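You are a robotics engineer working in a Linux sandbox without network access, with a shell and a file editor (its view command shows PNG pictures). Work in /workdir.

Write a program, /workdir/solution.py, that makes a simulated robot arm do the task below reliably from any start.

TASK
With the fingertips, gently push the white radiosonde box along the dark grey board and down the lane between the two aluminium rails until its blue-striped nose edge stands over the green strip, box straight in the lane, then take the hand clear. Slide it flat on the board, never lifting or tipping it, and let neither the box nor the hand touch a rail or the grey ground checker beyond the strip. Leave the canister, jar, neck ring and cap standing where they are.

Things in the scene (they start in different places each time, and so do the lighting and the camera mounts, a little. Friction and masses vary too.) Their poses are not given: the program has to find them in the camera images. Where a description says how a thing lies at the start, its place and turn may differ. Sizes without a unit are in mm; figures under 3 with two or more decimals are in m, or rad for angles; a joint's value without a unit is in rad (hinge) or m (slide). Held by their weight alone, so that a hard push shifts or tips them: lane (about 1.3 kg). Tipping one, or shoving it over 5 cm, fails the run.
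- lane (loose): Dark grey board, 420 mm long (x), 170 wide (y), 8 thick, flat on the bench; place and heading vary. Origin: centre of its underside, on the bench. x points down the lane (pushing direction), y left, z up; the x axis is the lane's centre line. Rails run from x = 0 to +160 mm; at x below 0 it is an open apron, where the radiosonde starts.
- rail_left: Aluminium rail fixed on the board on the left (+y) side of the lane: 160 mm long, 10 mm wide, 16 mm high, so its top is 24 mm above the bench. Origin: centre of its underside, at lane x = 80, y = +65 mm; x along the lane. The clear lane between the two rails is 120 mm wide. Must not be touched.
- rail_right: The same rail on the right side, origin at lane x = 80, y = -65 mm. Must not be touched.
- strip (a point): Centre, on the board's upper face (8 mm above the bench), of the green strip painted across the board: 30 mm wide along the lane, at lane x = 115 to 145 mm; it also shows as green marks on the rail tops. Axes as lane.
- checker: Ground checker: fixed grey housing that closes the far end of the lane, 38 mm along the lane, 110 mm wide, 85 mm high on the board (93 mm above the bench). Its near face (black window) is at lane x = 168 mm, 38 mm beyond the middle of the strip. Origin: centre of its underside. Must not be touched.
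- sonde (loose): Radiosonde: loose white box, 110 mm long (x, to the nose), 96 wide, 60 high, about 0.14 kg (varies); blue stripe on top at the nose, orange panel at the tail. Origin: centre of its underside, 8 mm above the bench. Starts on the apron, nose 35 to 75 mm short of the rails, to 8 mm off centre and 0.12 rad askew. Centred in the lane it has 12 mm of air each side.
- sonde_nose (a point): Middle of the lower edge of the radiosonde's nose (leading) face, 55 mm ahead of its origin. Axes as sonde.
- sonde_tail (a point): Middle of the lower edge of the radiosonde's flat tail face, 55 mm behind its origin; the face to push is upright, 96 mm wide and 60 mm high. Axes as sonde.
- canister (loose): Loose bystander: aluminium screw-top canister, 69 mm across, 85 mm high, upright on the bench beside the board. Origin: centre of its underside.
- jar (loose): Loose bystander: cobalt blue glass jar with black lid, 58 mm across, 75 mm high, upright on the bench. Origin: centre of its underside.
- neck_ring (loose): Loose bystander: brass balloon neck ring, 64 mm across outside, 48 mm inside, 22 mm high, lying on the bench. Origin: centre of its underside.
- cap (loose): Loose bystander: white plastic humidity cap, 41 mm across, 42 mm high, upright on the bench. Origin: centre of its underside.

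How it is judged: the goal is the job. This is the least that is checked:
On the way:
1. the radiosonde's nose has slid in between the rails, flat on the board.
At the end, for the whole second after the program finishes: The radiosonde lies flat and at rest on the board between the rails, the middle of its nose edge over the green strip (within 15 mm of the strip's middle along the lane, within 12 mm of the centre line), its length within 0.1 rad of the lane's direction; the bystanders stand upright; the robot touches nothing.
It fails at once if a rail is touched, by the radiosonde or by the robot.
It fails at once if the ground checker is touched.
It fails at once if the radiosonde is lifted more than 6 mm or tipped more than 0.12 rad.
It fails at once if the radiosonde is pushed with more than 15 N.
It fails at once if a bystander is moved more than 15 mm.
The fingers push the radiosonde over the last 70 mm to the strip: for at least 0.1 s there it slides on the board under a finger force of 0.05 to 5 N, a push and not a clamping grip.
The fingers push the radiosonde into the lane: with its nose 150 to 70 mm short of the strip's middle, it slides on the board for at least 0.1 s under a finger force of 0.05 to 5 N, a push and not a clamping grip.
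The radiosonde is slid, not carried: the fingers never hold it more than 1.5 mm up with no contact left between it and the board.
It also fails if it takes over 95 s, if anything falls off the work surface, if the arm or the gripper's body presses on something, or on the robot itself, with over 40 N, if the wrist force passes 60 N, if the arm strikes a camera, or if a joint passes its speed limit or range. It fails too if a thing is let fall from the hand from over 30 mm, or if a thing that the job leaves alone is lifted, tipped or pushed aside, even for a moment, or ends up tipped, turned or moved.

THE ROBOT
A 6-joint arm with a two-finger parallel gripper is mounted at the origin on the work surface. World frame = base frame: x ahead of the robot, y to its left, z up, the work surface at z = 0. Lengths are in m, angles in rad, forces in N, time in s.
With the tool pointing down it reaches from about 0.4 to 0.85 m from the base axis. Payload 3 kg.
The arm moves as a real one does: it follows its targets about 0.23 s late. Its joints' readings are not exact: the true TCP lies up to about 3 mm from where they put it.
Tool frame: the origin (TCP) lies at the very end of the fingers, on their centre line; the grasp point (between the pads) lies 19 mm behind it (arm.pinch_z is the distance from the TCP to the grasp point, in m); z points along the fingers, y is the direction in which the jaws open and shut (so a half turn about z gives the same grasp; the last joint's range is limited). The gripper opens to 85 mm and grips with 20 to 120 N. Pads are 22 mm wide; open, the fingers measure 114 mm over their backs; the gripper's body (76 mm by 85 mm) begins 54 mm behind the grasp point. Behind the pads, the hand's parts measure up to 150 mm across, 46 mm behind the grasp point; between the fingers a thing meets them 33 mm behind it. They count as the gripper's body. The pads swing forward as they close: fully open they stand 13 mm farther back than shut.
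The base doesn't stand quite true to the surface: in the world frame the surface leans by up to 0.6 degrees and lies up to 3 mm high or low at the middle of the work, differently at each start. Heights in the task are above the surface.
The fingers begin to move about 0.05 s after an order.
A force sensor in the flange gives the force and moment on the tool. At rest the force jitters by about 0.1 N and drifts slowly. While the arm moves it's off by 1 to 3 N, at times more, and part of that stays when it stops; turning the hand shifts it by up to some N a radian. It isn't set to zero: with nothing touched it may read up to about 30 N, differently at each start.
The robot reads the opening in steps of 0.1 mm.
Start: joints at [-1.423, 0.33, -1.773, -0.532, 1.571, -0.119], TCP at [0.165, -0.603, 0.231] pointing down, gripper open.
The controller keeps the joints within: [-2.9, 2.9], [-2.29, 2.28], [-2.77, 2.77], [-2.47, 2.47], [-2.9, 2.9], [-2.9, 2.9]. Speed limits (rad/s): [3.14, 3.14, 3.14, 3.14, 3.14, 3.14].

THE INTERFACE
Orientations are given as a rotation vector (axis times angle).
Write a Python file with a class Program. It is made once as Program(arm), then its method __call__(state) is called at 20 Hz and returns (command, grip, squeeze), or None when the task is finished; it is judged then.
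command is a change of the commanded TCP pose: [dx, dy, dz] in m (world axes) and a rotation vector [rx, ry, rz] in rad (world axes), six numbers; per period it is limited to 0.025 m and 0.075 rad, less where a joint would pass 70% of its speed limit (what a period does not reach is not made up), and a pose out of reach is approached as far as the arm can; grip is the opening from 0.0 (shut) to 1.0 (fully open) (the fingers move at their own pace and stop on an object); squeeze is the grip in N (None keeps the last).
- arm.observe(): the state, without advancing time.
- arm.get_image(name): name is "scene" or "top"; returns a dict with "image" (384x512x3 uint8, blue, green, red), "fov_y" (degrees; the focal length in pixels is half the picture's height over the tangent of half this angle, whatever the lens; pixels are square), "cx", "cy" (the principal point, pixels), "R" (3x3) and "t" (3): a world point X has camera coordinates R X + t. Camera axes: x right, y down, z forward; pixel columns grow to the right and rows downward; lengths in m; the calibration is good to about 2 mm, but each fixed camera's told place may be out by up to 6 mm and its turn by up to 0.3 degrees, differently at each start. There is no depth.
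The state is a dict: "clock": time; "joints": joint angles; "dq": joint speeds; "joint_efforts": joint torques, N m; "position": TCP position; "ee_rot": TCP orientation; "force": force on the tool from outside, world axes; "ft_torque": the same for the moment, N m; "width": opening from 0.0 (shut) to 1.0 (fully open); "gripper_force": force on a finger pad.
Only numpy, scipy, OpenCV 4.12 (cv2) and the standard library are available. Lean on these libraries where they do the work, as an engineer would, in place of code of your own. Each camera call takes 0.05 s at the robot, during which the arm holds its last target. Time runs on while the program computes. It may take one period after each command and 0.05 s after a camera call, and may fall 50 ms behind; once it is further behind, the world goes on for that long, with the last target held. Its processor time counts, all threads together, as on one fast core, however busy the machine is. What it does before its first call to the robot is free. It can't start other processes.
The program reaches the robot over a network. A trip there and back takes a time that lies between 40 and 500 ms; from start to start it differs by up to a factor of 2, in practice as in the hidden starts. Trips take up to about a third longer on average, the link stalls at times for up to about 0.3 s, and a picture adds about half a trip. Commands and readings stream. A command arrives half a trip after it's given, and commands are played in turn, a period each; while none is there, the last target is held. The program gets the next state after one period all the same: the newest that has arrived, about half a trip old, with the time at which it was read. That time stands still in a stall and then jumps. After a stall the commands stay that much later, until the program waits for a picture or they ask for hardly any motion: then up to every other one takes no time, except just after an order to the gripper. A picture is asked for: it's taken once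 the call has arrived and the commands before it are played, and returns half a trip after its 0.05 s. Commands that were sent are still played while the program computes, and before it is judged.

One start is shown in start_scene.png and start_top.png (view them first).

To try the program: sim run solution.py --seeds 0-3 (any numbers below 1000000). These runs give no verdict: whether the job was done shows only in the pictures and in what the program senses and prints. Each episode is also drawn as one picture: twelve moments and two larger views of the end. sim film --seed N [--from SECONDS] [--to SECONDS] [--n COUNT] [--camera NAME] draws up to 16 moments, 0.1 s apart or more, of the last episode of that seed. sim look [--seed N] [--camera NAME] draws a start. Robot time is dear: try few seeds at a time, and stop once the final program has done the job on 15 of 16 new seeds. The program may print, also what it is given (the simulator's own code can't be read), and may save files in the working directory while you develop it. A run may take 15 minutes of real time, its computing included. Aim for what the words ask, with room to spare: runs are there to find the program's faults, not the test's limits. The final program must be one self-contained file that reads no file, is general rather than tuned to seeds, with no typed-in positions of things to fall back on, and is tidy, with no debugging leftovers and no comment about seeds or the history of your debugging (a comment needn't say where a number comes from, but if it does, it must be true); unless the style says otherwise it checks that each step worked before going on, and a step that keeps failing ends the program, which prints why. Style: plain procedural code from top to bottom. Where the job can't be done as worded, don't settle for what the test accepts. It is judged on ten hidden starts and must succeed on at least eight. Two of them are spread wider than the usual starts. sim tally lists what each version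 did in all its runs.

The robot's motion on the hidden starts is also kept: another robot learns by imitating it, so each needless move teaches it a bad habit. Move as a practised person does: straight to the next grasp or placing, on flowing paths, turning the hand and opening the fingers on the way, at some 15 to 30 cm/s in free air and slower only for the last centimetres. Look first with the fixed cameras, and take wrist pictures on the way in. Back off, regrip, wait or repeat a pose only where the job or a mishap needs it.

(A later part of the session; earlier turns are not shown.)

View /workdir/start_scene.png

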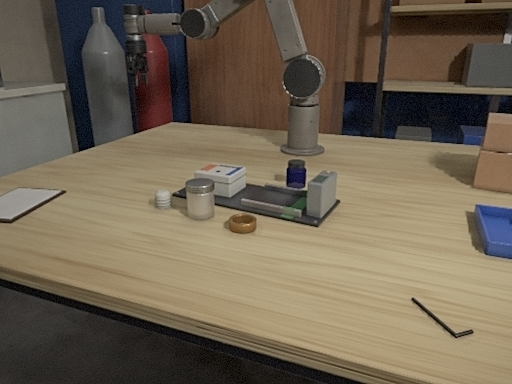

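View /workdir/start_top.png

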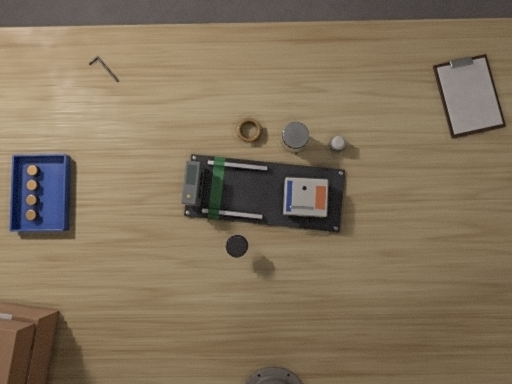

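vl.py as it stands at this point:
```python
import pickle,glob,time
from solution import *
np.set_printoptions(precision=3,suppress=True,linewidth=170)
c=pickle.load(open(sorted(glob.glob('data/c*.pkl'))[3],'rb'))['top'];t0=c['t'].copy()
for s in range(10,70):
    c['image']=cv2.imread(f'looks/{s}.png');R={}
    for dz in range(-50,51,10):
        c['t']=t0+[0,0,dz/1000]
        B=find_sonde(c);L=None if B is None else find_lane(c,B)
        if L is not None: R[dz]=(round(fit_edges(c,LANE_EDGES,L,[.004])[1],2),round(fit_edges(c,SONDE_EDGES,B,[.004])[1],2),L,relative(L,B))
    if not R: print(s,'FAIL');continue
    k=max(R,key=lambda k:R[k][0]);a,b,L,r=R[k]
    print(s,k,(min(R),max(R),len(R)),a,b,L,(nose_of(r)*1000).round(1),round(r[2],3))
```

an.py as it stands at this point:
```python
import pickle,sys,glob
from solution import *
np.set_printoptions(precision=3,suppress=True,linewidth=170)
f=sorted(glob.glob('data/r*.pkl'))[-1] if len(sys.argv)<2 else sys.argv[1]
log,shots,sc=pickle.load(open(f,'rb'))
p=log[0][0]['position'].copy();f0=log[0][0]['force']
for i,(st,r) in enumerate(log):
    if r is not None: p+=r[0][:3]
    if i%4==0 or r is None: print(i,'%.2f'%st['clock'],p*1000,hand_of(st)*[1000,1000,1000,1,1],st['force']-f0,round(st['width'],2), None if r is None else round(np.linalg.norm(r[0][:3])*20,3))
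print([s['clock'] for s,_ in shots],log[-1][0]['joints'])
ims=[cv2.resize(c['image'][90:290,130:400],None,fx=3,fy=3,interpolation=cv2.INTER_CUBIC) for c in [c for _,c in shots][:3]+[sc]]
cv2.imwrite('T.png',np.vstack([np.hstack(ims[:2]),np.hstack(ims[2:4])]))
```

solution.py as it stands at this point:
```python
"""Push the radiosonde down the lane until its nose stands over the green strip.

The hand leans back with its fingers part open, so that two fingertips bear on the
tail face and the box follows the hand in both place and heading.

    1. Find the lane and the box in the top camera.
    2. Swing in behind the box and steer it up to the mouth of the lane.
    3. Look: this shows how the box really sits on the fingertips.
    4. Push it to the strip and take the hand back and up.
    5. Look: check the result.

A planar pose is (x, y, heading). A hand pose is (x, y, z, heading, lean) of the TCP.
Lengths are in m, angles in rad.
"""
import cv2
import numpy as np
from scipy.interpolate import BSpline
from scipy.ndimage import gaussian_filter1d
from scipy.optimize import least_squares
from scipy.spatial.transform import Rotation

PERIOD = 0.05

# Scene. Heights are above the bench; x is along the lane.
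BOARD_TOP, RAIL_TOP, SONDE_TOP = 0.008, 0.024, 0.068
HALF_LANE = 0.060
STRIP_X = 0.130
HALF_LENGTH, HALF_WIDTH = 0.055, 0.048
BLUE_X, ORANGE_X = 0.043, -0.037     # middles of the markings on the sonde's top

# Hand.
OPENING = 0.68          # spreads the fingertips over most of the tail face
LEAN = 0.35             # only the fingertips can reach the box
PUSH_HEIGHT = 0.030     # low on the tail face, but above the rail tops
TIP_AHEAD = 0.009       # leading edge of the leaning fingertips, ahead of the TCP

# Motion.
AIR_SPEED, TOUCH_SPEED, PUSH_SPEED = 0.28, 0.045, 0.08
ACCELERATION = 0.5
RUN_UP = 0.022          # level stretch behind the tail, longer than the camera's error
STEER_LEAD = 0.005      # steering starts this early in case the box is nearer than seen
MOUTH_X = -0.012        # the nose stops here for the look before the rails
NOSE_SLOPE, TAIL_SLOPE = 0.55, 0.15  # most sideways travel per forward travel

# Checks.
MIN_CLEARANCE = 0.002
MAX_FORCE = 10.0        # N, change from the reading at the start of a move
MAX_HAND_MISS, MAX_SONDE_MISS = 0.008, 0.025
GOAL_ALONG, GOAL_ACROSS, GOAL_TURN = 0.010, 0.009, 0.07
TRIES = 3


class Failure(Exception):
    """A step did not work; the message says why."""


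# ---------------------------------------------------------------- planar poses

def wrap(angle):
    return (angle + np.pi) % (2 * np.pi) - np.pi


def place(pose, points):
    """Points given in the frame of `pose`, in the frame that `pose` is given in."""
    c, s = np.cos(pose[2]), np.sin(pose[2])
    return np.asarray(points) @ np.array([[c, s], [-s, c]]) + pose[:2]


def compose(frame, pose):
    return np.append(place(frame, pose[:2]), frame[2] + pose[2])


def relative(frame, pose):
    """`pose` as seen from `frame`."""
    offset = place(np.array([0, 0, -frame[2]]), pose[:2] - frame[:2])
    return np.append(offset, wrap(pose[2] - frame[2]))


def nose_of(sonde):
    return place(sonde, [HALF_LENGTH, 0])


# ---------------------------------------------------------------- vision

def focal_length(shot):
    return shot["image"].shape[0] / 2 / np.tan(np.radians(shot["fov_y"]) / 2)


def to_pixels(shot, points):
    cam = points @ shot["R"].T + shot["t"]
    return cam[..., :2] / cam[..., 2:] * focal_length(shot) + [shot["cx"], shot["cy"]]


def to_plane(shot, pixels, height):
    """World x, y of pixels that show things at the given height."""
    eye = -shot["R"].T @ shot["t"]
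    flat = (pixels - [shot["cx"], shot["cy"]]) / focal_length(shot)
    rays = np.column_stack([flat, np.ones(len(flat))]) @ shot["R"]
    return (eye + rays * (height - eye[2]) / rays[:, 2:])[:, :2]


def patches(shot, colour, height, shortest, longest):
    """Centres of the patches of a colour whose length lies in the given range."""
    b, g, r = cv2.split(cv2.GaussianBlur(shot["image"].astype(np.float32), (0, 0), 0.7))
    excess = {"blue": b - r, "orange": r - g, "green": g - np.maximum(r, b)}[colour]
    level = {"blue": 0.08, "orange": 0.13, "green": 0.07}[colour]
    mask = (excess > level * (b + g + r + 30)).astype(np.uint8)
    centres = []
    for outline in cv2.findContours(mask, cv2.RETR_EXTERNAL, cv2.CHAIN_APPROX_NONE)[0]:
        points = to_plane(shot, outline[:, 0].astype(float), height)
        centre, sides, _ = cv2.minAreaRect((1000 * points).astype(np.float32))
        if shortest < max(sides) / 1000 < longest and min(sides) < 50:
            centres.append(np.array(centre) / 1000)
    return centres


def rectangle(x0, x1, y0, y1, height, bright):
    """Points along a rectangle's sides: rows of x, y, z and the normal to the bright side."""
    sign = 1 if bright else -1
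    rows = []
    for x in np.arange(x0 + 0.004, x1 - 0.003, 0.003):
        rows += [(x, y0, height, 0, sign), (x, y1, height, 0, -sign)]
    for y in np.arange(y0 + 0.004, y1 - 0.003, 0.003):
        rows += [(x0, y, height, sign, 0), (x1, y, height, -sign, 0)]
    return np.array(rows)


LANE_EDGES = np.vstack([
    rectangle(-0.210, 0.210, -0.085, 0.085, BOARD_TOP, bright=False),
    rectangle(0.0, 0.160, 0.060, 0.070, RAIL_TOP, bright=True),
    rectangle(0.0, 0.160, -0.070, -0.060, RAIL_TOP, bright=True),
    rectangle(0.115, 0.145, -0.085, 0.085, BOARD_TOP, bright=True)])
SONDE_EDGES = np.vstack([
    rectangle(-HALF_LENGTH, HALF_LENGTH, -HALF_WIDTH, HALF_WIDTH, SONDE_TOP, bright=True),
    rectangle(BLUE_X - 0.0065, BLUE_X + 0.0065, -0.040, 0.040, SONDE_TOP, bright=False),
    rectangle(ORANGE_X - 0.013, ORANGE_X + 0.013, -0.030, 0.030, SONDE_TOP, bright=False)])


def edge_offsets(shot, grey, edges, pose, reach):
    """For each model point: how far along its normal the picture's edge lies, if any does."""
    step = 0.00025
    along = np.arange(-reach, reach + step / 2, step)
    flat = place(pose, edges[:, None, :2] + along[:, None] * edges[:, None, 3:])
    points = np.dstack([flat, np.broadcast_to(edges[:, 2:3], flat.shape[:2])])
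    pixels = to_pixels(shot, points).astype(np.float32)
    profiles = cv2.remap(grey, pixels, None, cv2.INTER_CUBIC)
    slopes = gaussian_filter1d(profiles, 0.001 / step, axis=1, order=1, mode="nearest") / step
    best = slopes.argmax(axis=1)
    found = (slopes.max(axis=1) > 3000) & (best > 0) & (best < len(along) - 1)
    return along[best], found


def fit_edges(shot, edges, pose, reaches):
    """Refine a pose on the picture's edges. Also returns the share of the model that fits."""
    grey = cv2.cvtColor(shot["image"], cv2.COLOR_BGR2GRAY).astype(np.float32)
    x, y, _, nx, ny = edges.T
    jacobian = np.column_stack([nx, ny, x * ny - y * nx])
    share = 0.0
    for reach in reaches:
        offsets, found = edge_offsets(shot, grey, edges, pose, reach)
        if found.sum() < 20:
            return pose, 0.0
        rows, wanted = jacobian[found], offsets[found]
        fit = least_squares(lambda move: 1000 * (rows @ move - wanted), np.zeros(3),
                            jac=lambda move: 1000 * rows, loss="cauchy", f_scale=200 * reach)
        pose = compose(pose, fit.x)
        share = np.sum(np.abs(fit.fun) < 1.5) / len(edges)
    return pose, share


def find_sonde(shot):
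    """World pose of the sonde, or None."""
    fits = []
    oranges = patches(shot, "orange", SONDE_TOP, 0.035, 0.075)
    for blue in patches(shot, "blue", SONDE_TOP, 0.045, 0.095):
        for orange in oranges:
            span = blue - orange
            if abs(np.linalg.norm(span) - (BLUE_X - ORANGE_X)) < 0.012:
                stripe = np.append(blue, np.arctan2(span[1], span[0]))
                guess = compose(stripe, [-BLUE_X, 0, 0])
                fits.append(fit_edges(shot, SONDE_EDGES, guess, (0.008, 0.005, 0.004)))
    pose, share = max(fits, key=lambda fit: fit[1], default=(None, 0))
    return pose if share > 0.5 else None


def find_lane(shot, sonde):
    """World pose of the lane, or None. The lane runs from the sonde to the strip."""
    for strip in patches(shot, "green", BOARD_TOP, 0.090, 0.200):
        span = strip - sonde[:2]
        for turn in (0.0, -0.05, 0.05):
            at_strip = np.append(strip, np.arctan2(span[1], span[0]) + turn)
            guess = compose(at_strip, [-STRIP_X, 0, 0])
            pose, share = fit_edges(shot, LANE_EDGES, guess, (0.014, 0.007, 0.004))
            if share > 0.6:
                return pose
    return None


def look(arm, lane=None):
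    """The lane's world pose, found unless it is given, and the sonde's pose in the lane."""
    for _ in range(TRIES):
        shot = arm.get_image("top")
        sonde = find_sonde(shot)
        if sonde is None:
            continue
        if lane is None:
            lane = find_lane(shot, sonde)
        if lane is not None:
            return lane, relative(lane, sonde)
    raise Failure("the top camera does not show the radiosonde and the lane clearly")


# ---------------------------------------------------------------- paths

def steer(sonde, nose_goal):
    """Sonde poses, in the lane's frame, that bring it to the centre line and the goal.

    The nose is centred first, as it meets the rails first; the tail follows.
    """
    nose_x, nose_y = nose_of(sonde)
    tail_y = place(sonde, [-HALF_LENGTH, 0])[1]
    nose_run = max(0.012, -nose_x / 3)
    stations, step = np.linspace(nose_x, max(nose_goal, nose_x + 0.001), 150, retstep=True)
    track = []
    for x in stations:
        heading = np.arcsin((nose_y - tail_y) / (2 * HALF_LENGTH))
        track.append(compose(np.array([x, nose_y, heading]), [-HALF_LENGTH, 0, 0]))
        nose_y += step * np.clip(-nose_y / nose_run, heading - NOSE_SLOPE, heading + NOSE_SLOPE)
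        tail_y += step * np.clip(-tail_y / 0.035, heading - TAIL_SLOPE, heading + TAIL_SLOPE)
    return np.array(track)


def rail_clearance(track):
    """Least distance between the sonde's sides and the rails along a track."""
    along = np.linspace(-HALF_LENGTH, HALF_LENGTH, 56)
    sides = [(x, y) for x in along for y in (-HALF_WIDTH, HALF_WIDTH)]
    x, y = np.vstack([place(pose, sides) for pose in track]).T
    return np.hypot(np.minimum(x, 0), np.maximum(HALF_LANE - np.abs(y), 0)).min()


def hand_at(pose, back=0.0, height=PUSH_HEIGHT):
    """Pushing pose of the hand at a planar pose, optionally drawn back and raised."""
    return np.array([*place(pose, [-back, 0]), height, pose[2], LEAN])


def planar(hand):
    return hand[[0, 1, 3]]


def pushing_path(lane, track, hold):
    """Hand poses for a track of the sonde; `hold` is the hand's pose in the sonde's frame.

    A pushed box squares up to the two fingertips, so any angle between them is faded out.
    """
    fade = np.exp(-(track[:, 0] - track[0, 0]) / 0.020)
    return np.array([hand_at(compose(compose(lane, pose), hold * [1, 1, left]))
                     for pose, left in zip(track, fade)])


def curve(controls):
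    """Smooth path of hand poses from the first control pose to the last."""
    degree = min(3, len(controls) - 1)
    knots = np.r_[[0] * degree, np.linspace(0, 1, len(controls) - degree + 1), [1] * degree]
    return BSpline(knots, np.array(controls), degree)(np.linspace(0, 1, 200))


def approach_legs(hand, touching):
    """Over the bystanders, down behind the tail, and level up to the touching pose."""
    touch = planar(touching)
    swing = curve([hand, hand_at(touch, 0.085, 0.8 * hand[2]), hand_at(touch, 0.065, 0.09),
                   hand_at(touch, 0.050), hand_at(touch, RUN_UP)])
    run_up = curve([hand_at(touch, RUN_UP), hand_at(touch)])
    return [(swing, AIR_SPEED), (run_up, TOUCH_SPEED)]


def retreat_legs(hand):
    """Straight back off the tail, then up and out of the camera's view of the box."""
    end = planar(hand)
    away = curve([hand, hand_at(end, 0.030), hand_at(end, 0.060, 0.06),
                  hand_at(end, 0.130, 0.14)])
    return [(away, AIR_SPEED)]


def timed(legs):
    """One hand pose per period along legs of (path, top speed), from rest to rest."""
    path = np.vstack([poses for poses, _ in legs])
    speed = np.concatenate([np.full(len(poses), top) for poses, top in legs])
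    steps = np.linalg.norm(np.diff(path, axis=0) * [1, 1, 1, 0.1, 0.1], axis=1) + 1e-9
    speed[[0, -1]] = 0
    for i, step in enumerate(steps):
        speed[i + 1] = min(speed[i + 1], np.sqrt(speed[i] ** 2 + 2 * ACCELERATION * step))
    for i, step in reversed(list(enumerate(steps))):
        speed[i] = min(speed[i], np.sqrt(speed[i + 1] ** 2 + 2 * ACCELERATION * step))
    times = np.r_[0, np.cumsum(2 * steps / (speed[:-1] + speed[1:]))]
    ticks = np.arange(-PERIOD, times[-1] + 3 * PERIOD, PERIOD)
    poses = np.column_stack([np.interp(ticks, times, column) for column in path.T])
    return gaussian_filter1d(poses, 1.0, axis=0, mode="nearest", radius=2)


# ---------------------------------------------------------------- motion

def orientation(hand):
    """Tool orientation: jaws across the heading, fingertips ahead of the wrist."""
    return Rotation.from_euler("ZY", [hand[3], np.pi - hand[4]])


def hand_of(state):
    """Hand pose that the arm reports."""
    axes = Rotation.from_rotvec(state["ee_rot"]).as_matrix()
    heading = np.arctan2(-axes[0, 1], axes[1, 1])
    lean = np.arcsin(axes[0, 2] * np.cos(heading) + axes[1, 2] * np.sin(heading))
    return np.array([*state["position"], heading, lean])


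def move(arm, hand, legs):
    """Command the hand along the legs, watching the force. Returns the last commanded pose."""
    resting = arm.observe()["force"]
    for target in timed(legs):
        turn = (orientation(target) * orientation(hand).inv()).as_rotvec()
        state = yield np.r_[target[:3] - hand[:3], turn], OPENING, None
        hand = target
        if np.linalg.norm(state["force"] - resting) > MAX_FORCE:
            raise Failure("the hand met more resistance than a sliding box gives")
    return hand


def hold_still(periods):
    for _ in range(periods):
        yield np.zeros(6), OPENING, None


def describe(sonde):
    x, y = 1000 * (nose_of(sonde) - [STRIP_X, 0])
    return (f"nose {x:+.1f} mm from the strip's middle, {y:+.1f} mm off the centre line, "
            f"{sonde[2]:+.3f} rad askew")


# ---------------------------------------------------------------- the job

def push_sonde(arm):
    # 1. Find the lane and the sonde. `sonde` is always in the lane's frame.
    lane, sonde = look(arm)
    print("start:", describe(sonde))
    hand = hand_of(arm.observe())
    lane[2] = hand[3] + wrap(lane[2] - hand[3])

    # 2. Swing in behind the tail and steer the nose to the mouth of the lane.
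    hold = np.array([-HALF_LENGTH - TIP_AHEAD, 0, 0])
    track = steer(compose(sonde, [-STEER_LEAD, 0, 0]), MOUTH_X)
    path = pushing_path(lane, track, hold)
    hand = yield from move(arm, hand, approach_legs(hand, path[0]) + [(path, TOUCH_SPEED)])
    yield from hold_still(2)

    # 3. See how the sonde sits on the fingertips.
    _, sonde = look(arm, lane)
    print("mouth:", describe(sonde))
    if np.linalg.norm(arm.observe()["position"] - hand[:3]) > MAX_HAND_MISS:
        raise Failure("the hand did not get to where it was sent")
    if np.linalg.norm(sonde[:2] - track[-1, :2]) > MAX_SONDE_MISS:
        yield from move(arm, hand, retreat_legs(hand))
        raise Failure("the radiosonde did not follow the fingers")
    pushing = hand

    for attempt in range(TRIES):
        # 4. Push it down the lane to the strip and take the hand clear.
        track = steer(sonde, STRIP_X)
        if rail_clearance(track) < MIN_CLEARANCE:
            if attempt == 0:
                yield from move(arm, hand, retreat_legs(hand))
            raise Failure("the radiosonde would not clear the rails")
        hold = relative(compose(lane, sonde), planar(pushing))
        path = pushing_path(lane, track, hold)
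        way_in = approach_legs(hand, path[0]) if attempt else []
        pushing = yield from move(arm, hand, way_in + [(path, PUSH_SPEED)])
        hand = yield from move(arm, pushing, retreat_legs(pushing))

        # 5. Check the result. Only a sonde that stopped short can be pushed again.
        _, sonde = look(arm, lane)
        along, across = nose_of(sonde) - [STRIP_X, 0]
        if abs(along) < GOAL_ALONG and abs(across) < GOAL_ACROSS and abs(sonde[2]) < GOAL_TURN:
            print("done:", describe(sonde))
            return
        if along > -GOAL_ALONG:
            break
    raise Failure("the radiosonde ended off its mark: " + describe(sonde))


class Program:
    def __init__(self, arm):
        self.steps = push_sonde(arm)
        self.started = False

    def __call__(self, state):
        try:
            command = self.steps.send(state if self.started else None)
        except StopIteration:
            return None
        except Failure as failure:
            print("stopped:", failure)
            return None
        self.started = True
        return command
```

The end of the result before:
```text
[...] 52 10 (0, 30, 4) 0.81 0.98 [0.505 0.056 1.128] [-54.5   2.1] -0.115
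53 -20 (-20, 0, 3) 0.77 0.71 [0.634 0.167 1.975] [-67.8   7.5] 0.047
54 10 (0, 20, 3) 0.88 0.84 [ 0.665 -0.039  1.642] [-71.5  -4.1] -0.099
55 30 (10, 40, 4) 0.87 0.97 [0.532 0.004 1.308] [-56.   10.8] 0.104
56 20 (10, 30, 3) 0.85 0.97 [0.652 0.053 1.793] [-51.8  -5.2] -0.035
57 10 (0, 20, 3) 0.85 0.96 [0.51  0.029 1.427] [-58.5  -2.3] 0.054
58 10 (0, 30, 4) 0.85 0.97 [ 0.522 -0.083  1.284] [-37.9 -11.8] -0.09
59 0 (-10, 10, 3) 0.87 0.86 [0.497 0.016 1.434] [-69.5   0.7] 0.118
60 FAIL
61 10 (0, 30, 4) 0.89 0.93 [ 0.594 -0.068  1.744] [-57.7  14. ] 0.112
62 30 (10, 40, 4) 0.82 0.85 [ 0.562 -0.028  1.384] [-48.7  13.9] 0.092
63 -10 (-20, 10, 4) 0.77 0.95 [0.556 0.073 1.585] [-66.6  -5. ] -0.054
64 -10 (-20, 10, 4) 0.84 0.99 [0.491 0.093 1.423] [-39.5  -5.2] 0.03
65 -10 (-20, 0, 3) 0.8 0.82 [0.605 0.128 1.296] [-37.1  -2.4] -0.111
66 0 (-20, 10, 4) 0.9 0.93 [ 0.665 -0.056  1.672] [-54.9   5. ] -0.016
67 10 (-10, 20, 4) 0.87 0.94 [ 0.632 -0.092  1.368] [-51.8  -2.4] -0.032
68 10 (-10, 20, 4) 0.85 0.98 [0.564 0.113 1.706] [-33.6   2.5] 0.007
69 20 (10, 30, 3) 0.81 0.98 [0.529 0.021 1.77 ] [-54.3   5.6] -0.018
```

```bash
cd /workdir; cat > vf.py <<'E'
import pickle,glob
from solution import *
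c=pickle.load(open(sorted(glob.glob('data/c*.pkl'))[3],'rb'))['top'];c['t']=c['t']+[0,0,.02]
O=[]
for s in (15,19,21,35,60,11):
    c['image']=im=cv2.imread(f'looks/{s}.png')
    b,g,r=cv2.split(cv2.GaussianBlur(im.astype('f4'),(0,0),.7));e=(g-np.maximum(r,b))/(b+g+r+30)
    v=im.copy();v[e>.07]=(255,0,255)
    O.append(cv2.resize(np.vstack([im[100:280,130:380],v[100:280,130:380]]),None,fx=2,fy=2))
    B=find_sonde(c);P=patches(c,'green',BOARD_TOP,.02,.3);print(s,B,P,len(patches(c,'green',BOARD_TOP,.09,.2)))
cv2.imwrite('T.png',np.vstack([np.hstack(O[:3]),np.hstack(O[3:])]))
E
python3 vf.py
```

View /workdir/T.png

```text
15 [ 0.57039178 -0.13154407  1.10240902] [array([0.70889813, 0.06394194])] 0
19 [ 0.46981499 -0.00451997  1.17926837] [array([0.52909619, 0.24122443])] 0
21 [ 0.55726695 -0.0730579   1.11883937] [array([0.60268622, 0.16731178])] 0
35 [ 0.59819755 -0.20648561  2.07738532] [array([0.52731775, 0.04685592])] 0
60 [ 6.03870594e-01 -6.75481982e-04  2.10001532e+00] [array([0.55463226, 0.22109224])] 0
11 [ 0.56073215 -0.19873453  1.06097955] [array([0.66981342, 0.02737456])] 1
```

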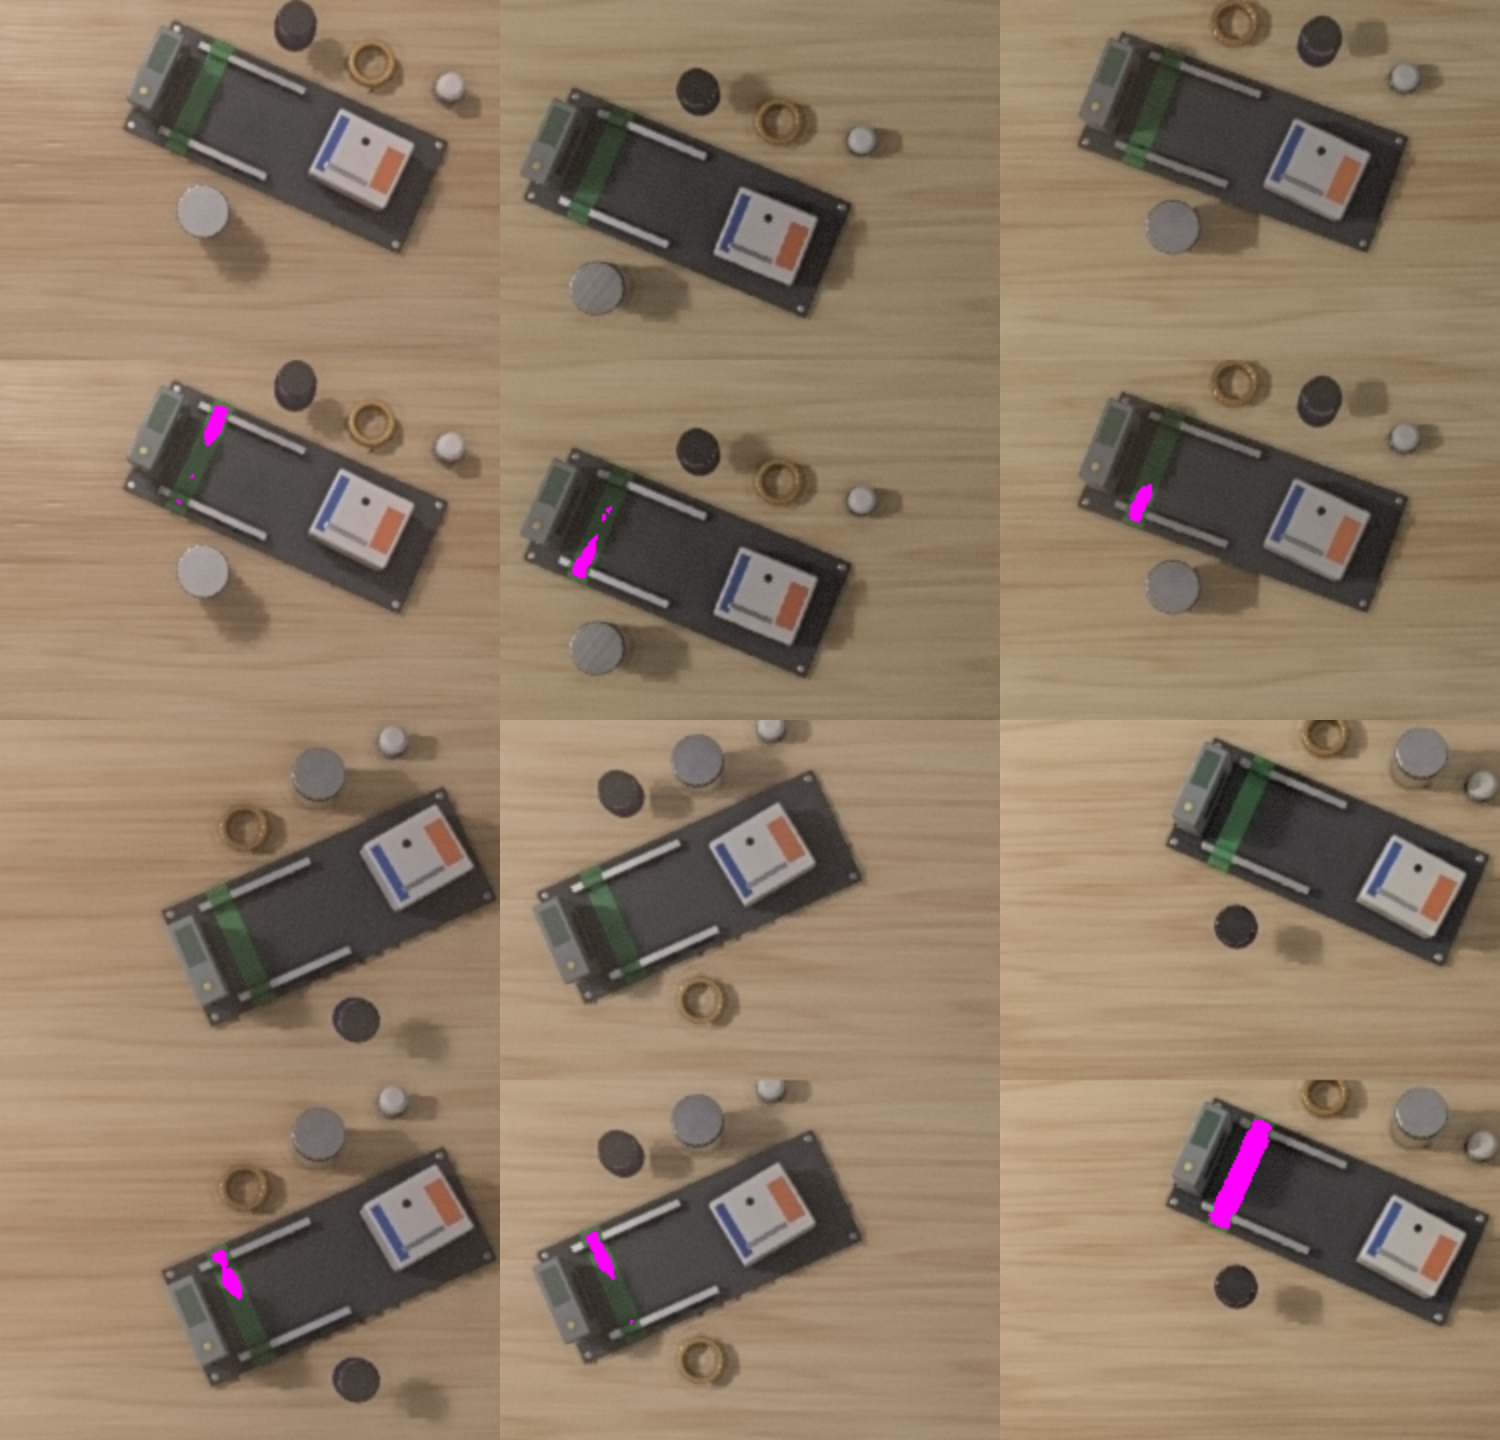

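```bash
cd /workdir; python3 - <<'E'
s=open('solution.py').read()
a=s.index('def patches');b=s.index('def rectangle')
s=s[:a]+'''def sample(shot, picture, flat, height):
    """The picture's values at a grid of world x, y at the given height."""
    points = np.dstack([flat, np.broadcast_to(height, flat.shape[:2])])
    pixels = to_pixels(shot, points).astype(np.float32)
    return cv2.remap(picture, pixels, None, cv2.INTER_CUBIC, borderMode=cv2.BORDER_REPLICATE)


def brightness(shot):
    return cv2.cvtColor(shot["image"], cv2.COLOR_BGR2GRAY).astype(np.float32)


def markings(shot, mask, shortest, longest):
    """World x, y of the patches in a mask that are of a size with a marking on the sonde."""
    centres = []
    outlines, _ = cv2.findContours(mask.astype(np.uint8), cv2.RETR_LIST, cv2.CHAIN_APPROX_SIMPLE)
    for outline in (outline for outline in outlines if cv2.contourArea(outline) > 15):
        millimetres = 1000 * to_plane(shot, outline[:, 0].astype(float), SONDE_TOP)
        centre, sides, _ = cv2.minAreaRect(millimetres.astype(np.float32))
        if shortest < max(sides) / 1000 < longest and min(sides) < 40:
            centres.append(np.array(centre) / 1000)
    return centres


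'''+s[b:]
s=s.replace('''    points = np.dstack([flat, np.broadcast_to(edges[:, 2:3], flat.shape[:2])])
    pixels = to_pixels(shot, points).astype(np.float32)
    profiles = cv2.remap(grey, pixels, None, cv2.INTER_CUBIC)
''','''    profiles = sample(shot, grey, flat, edges[:, 2:3])
''')
s=s.replace('''    grey = cv2.cvtColor(shot["image"], cv2.COLOR_BGR2GRAY).astype(np.float32)
    x, y''','''    grey = brightness(shot)
    x, y''')
s=s.replace("(slopes.max(axis=1) > 3000)","(slopes.max(axis=1) > MIN_EDGE_SLOPE)")
s=s.replace("np.abs(fit.fun) < 1.5","np.abs(fit.fun) < 2.0")
s=s.replace('''# Hand.
''','''# Vision.
MIN_EDGE_SLOPE = 2000   # grey levels per metre across an edge
MIN_FIT = 0.55          # share of a model's edges that the picture must show

# Hand.
''')
a=s.index('def find_sonde');b=s.index('def look')
s=s[:a]+'''def find_sonde(shot):
    """World pose of the sonde, or None: a blue stripe and an orange panel, then its edges."""
    b, g, r = cv2.split(cv2.GaussianBlur(shot["image"].astype(np.float32), (0, 0), 0.7))
    total = b + g + r + 30
    for blue_level, orange_level in product((0.06, 0.03, 0.10), (0.11, 0.075, 0.15)):
        blues = markings(shot, b - r > blue_level * total, 0.055, 0.095)
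        oranges = markings(shot, r - g > orange_level * total, 0.040, 0.075)
        for blue, orange in product(blues, oranges):
            span = blue - orange
            if abs(np.linalg.norm(span) - (BLUE_X - ORANGE_X)) > 0.012:
                continue
            guess = compose(np.append(blue, np.arctan2(span[1], span[0])), [-BLUE_X, 0, 0])
            pose, share = fit_edges(shot, SONDE_EDGES, guess, (0.008, 0.005, 0.004, 0.004))
            if share > MIN_FIT:
                return pose
    return None


def find_lane(shot, sonde):
    """World pose of the lane, or None: a dark board with bright rails, then its edges."""
    cell = 0.003
    x, y = np.meshgrid(np.arange(-75, 76) * cell, np.arange(-33, 34) * cell)
    board = (np.abs(x) < 0.210) & (np.abs(y) < 0.085)
    rails = (np.abs(x - 0.080) < 0.080) & (np.abs(np.abs(y) - 0.065) < 0.005)
    template = (~board | rails).astype(np.float32)
    around = np.dstack(np.meshgrid(np.arange(-60, 140) * cell, np.arange(-48, 49) * cell))
    grey = brightness(shot)
    matches = []
    for turn in np.linspace(-0.36, 0.36, 37):
        frame = sonde + [0, 0, turn]
        view = sample(shot, grey, place(frame, around), BOARD_TOP)
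        _, score, _, (column, row) = cv2.minMaxLoc(
            cv2.matchTemplate(view, template, cv2.TM_CCOEFF_NORMED))
        centre = around[row + template.shape[0] // 2, column + template.shape[1] // 2]
        matches.append((score, compose(frame, [*centre, 0])))
    _, guess = max(matches, key=lambda match: match[0])
    pose, share = fit_edges(shot, LANE_EDGES, guess, (0.008, 0.005, 0.004))
    return pose if share > MIN_FIT else None


'''+s[b:]
s=s.replace('import cv2\n','from itertools import product\n\nimport cv2\n')
open('solution.py','w').write(s)
E
sed -i 's/range(-50,51,10)/range(-50,71,10)/' vl.py; python3 vl.py; python3 - <<'E'
import pickle,glob,time
from solution import *
np.set_printoptions(precision=4,suppress=True)
for f in sorted(glob.glob('data/c*.pkl')):
    c=pickle.load(open(f,'rb'))['top'];t=time.process_time();B=find_sonde(c);L=find_lane(c,B);print(L,describe(relative(L,B)),time.process_time()-t)
    im=c['image'].astype('f4');g=im.mean(2,keepdims=True)
    for nm,v in dict(dark=im*.45,desat=g+(im-g)*.5,haze=im*.55+60,warm=im*[.8,1,1.15],cool=im*[1.2,1,.85],bright=im*1.5,blur=cv2.GaussianBlur(im,(0,0),1.)).items():
        c['image']=np.clip(v+np.random.randn(*v.shape)*2,0,255).astype('u1');b=find_sonde(c);l=None if b is None else find_lane(c,b)
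        print('    ',nm,None if l is None else ((relative(l,b)-relative(L,B))*1000).round(1),end='')
    print()
E
```

```text
10 20 (-10, 40, 6) 0.88 0.97 [ 0.646 -0.048  1.216] [-55.5   0.8] 0.081
11 20 (10, 50, 5) 0.88 0.99 [ 0.617 -0.091  1.148] [-66.7   2. ] -0.088
12 10 (-40, 30, 8) 0.88 0.99 [ 0.521 -0.002  1.264] [-61.6  -9.6] -0.093
13 20 (0, 40, 5) 0.88 0.99 [0.532 0.058 1.358] [-72.4   1.8] -0.12
14 0 (-20, 10, 4) 0.79 0.99 [0.674 0.104 1.868] [-47.9   4.9] 0.048
15 10 (0, 40, 5) 0.84 0.98 [ 0.609 -0.033  1.137] [-49.9  -7.7] -0.036
16 20 (0, 40, 5) 0.84 0.97 [0.535 0.033 1.447] [-47.7  -3.8] 0.08
17 10 (-40, 30, 7) 0.91 0.98 [ 0.526 -0.072  1.426] [-66.5   2.2] 0.03
18 20 (0, 40, 5) 0.89 0.99 [0.591 0.046 1.163] [-35.2   3.9] 0.02
19 20 (0, 40, 5) 0.9 0.99 [0.52  0.102 1.168] [-63.    4.6] 0.012
20 10 (-30, 30, 6) 0.89 0.99 [0.51  0.123 1.586] [-60.6   1.4] 0.117
21 0 (-20, 20, 5) 0.88 0.86 [0.602 0.025 1.207] [-51.8   3.4] -0.084
22 -10 (-50, 10, 5) 0.88 0.89 [0.561 0.039 1.709] [-54.7  12.8] 0.082
23 30 (0, 40, 5) 0.89 0.88 [ 0.594 -0.04   1.192] [-49.9   3.4] -0.068
24 10 (-10, 30, 5) 0.88 1.0 [0.646 0.005 1.543] [-52.4  -3.8] -0.097
25 20 (-10, 40, 6) 0.85 0.99 [ 0.621 -0.15   1.471] [-72.7  -1.4] 0.062
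26 30 (-10, 40, 6) 0.87 0.99 [0.507 0.007 1.734] [-42.7  -2.1] -0.083
27 20 (-30, 40, 8) 0.91 0.82 [ 0.582 -0.057  1.383] [-37.5   2.4] -0.07
28 20 (-20, 40, 7) 0.86 0.99 [0.531 0.148 1.134] [-71.6   4.9] 0.11
29 0 (-50, 20, 6) 0.88 0.75 [ 0.555 -0.07   1.374] [-68.2  -7.9] -0.029
30 0 (-50, 20, 8) 0.88 0.88 [ 0.634 -0.054  1.675] [-42.4  -0.1] -0.092
31 20 (10, 40, 4) 0.88 0.99 [0.631 0.028 1.513] [-49.3 -12.1] -0.073
32 0 (-50, 10, 5) 0.93 0.94 [ 0.579 -0.084  1.427] [-47.1  12.1] 0.045
33 -10 (-50, 10, 6) 0.92 0.88 [ 0.518 -0.052  1.319] [-50.5   0.5] 0.011
34 30 (10, 50, 5) 0.9 0.99 [ 0.541 -0.067  1.679] [-56.4  10.9] 0.099
35 -10 (-40, 10, 6) 0.89 0.99 [ 0.54  -0.09   1.981] [-70.1  -2.8] 0.097
36 10 (-20, 30, 6) 0.93 0.99 [ 0.525 -0.058  1.463] [-50.5   6.4] 0.092
37 0 (-20, 20, 5) 0.89 0.99 [0.455 0.09  1.763] [-62.5  -7. ] -0.105
38 10 (-40, 30, 8) 0.87 0.94 [ 0.544 -0.081  1.665] [-36.5  -6.5] 0.003
39 30 (10, 50, 5) 0.91 0.8 [ 0.568 -0.053  1.396] [-52.3   2. ] -0.062
40 20 (-10, 40, 6) 0.86 1.0 [0.518 0.044 1.177] [-46.5   5.1] -0.038
41 -10 (-30, 10, 5) 0.88 0.99 [0.581 0.091 1.856] [-40.3  -0.9] 0.025
42 0 (-50, 20, 8) 0.87 0.85 [0.57  0.013 1.71 ] [-71.8  12. ] 0.069
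43 -10 (-50, 10, 7) 0.9 0.87 [ 0.533 -0.02   1.854] [-50.1  -6.5] -0.058
44 10 (-20, 40, 7) 0.91 0.99 [ 0.518 -0.064  2.014] [-67.6   3.8] -0.04
45 0 (-20, 20, 5) 0.93 0.97 [ 0.642 -0.077  1.843] [-53.7   5.8] 0.025
46 20 (-20, 40, 6) 0.88 0.99 [0.512 0.024 1.684] [-37.6  -1.4] 0.064
47 -10 (-50, 10, 6) 0.88 0.86 [ 0.61  -0.017  1.234] [-35.1   4.5] 0.086
48 0 (-50, 20, 6) 0.94 0.98 [ 0.546 -0.089  1.712] [-47.9   7.2] 0.009
49 10 (-40, 30, 7) 0.86 0.99 [0.592 0.092 1.692] [-46.9  -2.3] 0.117
50 -10 (-50, 0, 5) 0.87 0.98 [0.553 0.117 1.992] [-64.2   3.4] 0.011
51 20 (-30, 40, 8) 0.87 1.0 [ 0.513 -0.009  1.296] [-43.8   0.1] 0.059
52 10 (-30, 30, 7) 0.86 0.99 [0.505 0.056 1.128] [-54.5   2.1] -0.114
53 0 (-30, 10, 5) 0.84 0.99 [0.635 0.172 1.976] [-71.1   7.1] 0.045
54 10 (-40, 20, 6) 0.93 0.87 [ 0.665 -0.039  1.642] [-71.6  -4. ] -0.097
55 30 (-20, 50, 7) 0.89 0.99 [0.532 0.004 1.308] [-56.   10.8] 0.105
56 20 (0, 40, 5) 0.89 0.99 [0.652 0.053 1.793] [-51.8  -5.2] -0.035
57 10 (-40, 30, 6) 0.88 0.99 [0.51  0.029 1.427] [-58.5  -2.3] 0.054
58 10 (-40, 40, 9) 0.9 0.99 [ 0.522 -0.083  1.284] [-37.9 -11.8] -0.09
59 0 (-50, 20, 6) 0.9 0.87 [0.497 0.016 1.434] [-69.6   0.7] 0.119
60 20 (-30, 40, 6) 0.85 0.97 [0.568 0.085 1.988] [-38.3   8.5] 0.112
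61 10 (-10, 40, 6) 0.92 0.97 [ 0.594 -0.068  1.744] [-57.7  14.1] 0.112
62 20 (-20, 40, 7) 0.88 0.9 [ 0.562 -0.028  1.384] [-47.2  14.1] 0.09
63 -10 (-50, 10, 6) 0.83 0.97 [0.556 0.073 1.585] [-66.6  -5. ] -0.055
64 -10 (-50, 10, 6) 0.88 0.99 [0.491 0.093 1.423] [-39.5  -5.2] 0.03
65 -10 (-40, 10, 6) 0.86 0.97 [0.605 0.128 1.296] [-37.2  -2.3] -0.11
66 0 (-20, 20, 5) 0.92 0.95 [ 0.665 -0.056  1.672] [-54.9   5.1] -0.015
67 10 (-20, 20, 5) 0.91 0.97 [ 0.632 -0.092  1.368] [-51.8  -2.5] -0.033
68 0 (-10, 30, 5) 0.87 0.98 [0.564 0.112 1.707] [-32.7   2.5] 0.007
69 20 (0, 40, 5) 0.87 1.0 [0.529 0.021 1.77 ] [-54.3   5.6] -0.018
[0.5854 0.0437 1.6434] nose -200.6 mm from the strip's middle, -5.2 mm off the centre line, -0.082 rad askew 0.38362463299999994
     dark [0.1 0.1 0.6]     desat [-0.  -0.   0.1]     haze [-0.   0.   0.2]     warm [ 0.1 -0.   0.3]     cool [-0.1  0.  -0.2]     bright [-0.1  0.   0.4]     blur [-0.5  0.3 -1.3]
[ 0.5941 -0.0929  1.2004] nose -181.4 mm from the strip's middle, -1.7 mm off the centre line, -0.102 rad askew 0.39343676000000016
     dark [-0.1  0.   1.8]     desat [ 0.  -0.   0.1]     haze [ 0.   0.  -0.4]     warm [-0.1 -0.   0.4]     cool [0.1 0.  0.7]     bright [-0.  0.  1.]     blur [ 0.1  0.  -1.2]
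[ 0.5602 -0.0179  1.972 ] nose -191.8 mm from the strip's middle, -3.5 mm off the centre line, -0.020 rad askew 0.37334905700000043
     dark [-0.2  0.  -0.6]     desat [-0.1 -0.1  0.5]     haze [-0.2  0.1  1. ]     warm [-0.1  0.1 -0.6]     cool [-0.1  0.  -1.2]     bright [-0.1 -0.4  0.8]     blur [-0.3  0.3 -1.5]
[ 0.6212 -0.0279  1.13  ] nose -173.0 mm from the strip's middle, +9.8 mm off the centre line, +0.059 rad askew 0.3808000759999999
     dark [ 0.  0. -1.]     desat [ 0.1 -0.  -0.1]     haze [ 0.1 -0.   0. ]     warm [ 0.  -0.  -0.5]     cool [ 0.1 -0.  -0.2]     bright [-0.   0.1  0. ]     blur [-0.   0.3 -3.3]
[0.597  0.0549 1.1878] nose -179.6 mm from the strip's middle, -5.7 mm off the centre line, -0.073 rad askew 0.38882847800000064
     dark [0.1 0.  0.9]     desat [0.  0.  0.5]     haze [-0.  -0.1  0.9]     warm [ 0.1 -0.   0.4]     cool [ 0.  -0.   1.1]     bright [-0.  -0.   0.5]     blur [0.2 0.2 2.5]
[ 0.6321 -0.0679  1.3703] nose -202.4 mm from the strip's middle, -8.2 mm off the centre line, -0.105 rad askew 0.39246574199999884
     dark [-0.1  0.1 -0.9]     desat [-0.1 -0.  -0.8]     haze [-0.  -0.  -0.2]     warm [-0.1 -0.   0. ]     cool [-0.1  0.   0.6]     bright [-0.  -0.  -0.1]     blur [-0.3 -0.3 -2.1]
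```

```bash
cd /workdir; sed -i 's/np.linspace(-0.36, 0.36, 37)/np.linspace(-0.36, 0.36, 19)/' solution.py; python3 vl.py | awk '{print $2}' | grep -c FAIL
cat > mk.sh <<'E'
sed 's/^        path = pushing_path(lane, track, hold)/&\n        print("hold",(hold*1000).round(1),"clear",round(1000*rail_clearance(track),1))/' solution.py | cat - logtail.py > dev.py
E
sh mk.sh; for s in 60 53 58 28 37; do sim run dev.py --seeds $s; done
cat > an2.py <<'E'
import pickle,sys,glob
from solution import *
np.set_printoptions(precision=1,suppress=True,linewidth=170)
rows=[]
for f in sorted(glob.glob('data/r*.pkl'))[-int(sys.argv[1]):]:
    log,shots,sc=pickle.load(open(f,'rb'))
    H=np.array([hand_of(s) for s,_ in log]);F=np.array([s['force'] for s,_ in log]);J=np.array([s['joints'] for s,_ in log])
    B=find_sonde(shots[0][1]);L=find_lane(shots[0][1],B)
    R=np.array([relative(L,planar(h)) for h in H]);t0=relative(L,B)[0]-.064
    m=(R[:,0]>t0)&(np.arange(len(R))<=R[:,0].argmax())&(H[:,2]<.05);m2=m&(R[:,0]>-.11)
    print(f[-12:],'z',H[m,2].min().round(4),H[m,2].max().round(4),'y in lane',(1000*R[m2,1].min()).round(1),(1000*R[m2,1].max()).round(1),'turn',R[m2,2].min().round(3),R[m2,2].max().round(3),'dF',np.linalg.norm(F-F[0],axis=1).max().round(1),'J',J.min(0),J.max(0),'fit',[round(fit_edges(c,SONDE_EDGES,find_sonde(c),[.004])[1],2) for _,c in shots])
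    rows.append(np.hstack([cv2.resize(c['image'][80:290,110:400],None,fx=1.7,fy=1.7,interpolation=cv2.INTER_CUBIC) for c in [shots[1][1],shots[-1][1],sc]]))
cv2.imwrite('T.png',np.vstack(rows))
E
python3 an2.py 5
```

View /workdir/T.png

```text
0
seed 60: ran (12.63 s, 0.07 s of it while the program computed)
  peaks (forces smoothed over 0.04 s; joint_speed as a share of its limit): {'wrist_N': 1.27, 'joint_speed': 0.23}
  printed:
    start: nose -169.8 mm from the strip's middle, +7.4 mm off the centre line, +0.116 rad askew
    mouth: nose -148.4 mm from the strip's middle, +0.4 mm off the centre line, +0.034 rad askew
    hold [-57.6   0.8  -5.9] clear 11.8
    done: nose +1.8 mm from the strip's middle, +0.5 mm off the centre line, +0.000 rad askew
    data/r1799224926726109440.pkl
seed 60 drawn, picture: /workdir/pics/film_8_60.png
1 run
seed 53: ran (14.37 s, 0.12 s of it while the program computed)
  peaks (forces smoothed over 0.04 s; joint_speed as a share of its limit): {'wrist_N': 1.27, 'joint_speed': 0.21}
  printed:
    start: nose -200.0 mm from the strip's middle, +4.4 mm off the centre line, +0.048 rad askew
    mouth: nose -147.6 mm from the strip's middle, +1.0 mm off the centre line, +0.010 rad askew
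    hold [-58.4  -0.1  -4.9] clear 11.8
    done: nose +1.9 mm from the strip's middle, +1.9 mm off the centre line, +0.006 rad askew
    data/r1799224948506743754.pkl
seed 53 drawn, picture: /workdir/pics/film_9_53.png
1 run
seed 58: ran (11.6 s, 0.13 s of it while the program computed)
  peaks (forces smoothed over 0.04 s; joint_speed as a share of its limit): {'wrist_N': 0.87, 'joint_speed': 0.28}
  printed:
    start: nose -170.0 mm from the strip's middle, -11.1 mm off the centre line, -0.085 rad askew
    mouth: nose -144.1 mm from the strip's middle, -0.6 mm off the centre line, -0.001 rad askew
    hold [-61.9  -0.   -5.7] clear 11.8
    done: nose -0.5 mm from the strip's middle, +2.1 mm off the centre line, +0.006 rad askew
    data/r1799224969779546929.pkl
seed 58 drawn, picture: /workdir/pics/film_10_58.png
1 run
seed 28: ran (12.92 s, 0.16 s of it while the program computed)
  peaks (forces smoothed over 0.04 s; joint_speed as a share of its limit): {'wrist_N': 1.09, 'joint_speed': 0.44}
  printed:
    start: nose -191.9 mm from the strip's middle, +4.3 mm off the centre line, +0.111 rad askew
    mouth: nose -138.8 mm from the strip's middle, +1.5 mm off the centre line, +0.029 rad askew
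    hold [-67.3   0.1 -10.4] clear 11.3
    done: nose +0.5 mm from the strip's middle, +2.7 mm off the centre line, +0.013 rad askew
    data/r1799224990943566295.pkl
seed 28 drawn, picture: /workdir/pics/film_11_28.png
1 run
seed 37: ran (12.37 s, 0.16 s of it while the program computed)
  peaks (forces smoothed over 0.04 s; joint_speed as a share of its limit): {'wrist_N': 0.86, 'joint_speed': 0.32}
  printed:
    start: nose -191.5 mm from the strip's middle, -6.4 mm off the centre line, -0.105 rad askew
    mouth: nose -145.0 mm from the strip's middle, -0.3 mm off the centre line, -0.012 rad askew
    hold [-61.    0.1  -2.8] clear 11.9
    done: nose +1.6 mm from the strip's middle, +1.6 mm off the centre line, +0.006 rad askew
    data/r1799225012878763074.pkl
seed 37 drawn, picture: /workdir/pics/film_12_37.png
1 run
26109440.pkl z 0.0301 0.0306 y in lane -1.0 0.8 turn 0.0 0.014 dF 4.3 J [-1.4  0.2 -2.1 -1.   1.6 -0.1] [-0.1  0.8 -1.5 -0.2  1.9  1. ] fit [np.float64(0.98), np.float64(0.94), np.float64(0.97)]
06743754.pkl z 0.0294 0.0306 y in lane -0.3 -0.2 turn 0.0 0.0 dF 3.4 J [-1.4  0.2 -1.9 -0.9  1.6 -0.1] [ 0.   0.9 -1.3 -0.2  1.9  1.2] fit [np.float64(0.99), np.float64(0.99), np.float64(0.99)]
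79546929.pkl z 0.03 0.0329 y in lane -1.4 0.4 turn -0.0 0.001 dF 4.2 J [-1.4  0.2 -2.2 -1.3  1.6 -0.1] [-0.4  0.7 -1.8 -0.4  1.9  1.5] fit [np.float64(0.99), np.float64(0.99), np.float64(0.99)]
43566295.pkl z 0.0302 0.0323 y in lane -1.5 0.0 turn 0.0 0.007 dF 3.9 J [-1.4 -0.1 -2.5 -1.8  1.6 -0.1] [ 0.1  0.8 -1.8 -0.4  1.9  2.1] fit [np.float64(0.99), np.float64(0.98), np.float64(1.0)]
78763074.pkl z 0.0284 0.033 y in lane -0.9 0.2 turn -0.007 0.0 dF 2.1 J [-1.4  0.1 -2.4 -1.4  1.6 -0.1] [-0.   0.6 -1.8 -0.4  1.9  1.3] fit [np.float64(0.99), np.float64(0.99), np.float64(0.99)]
```

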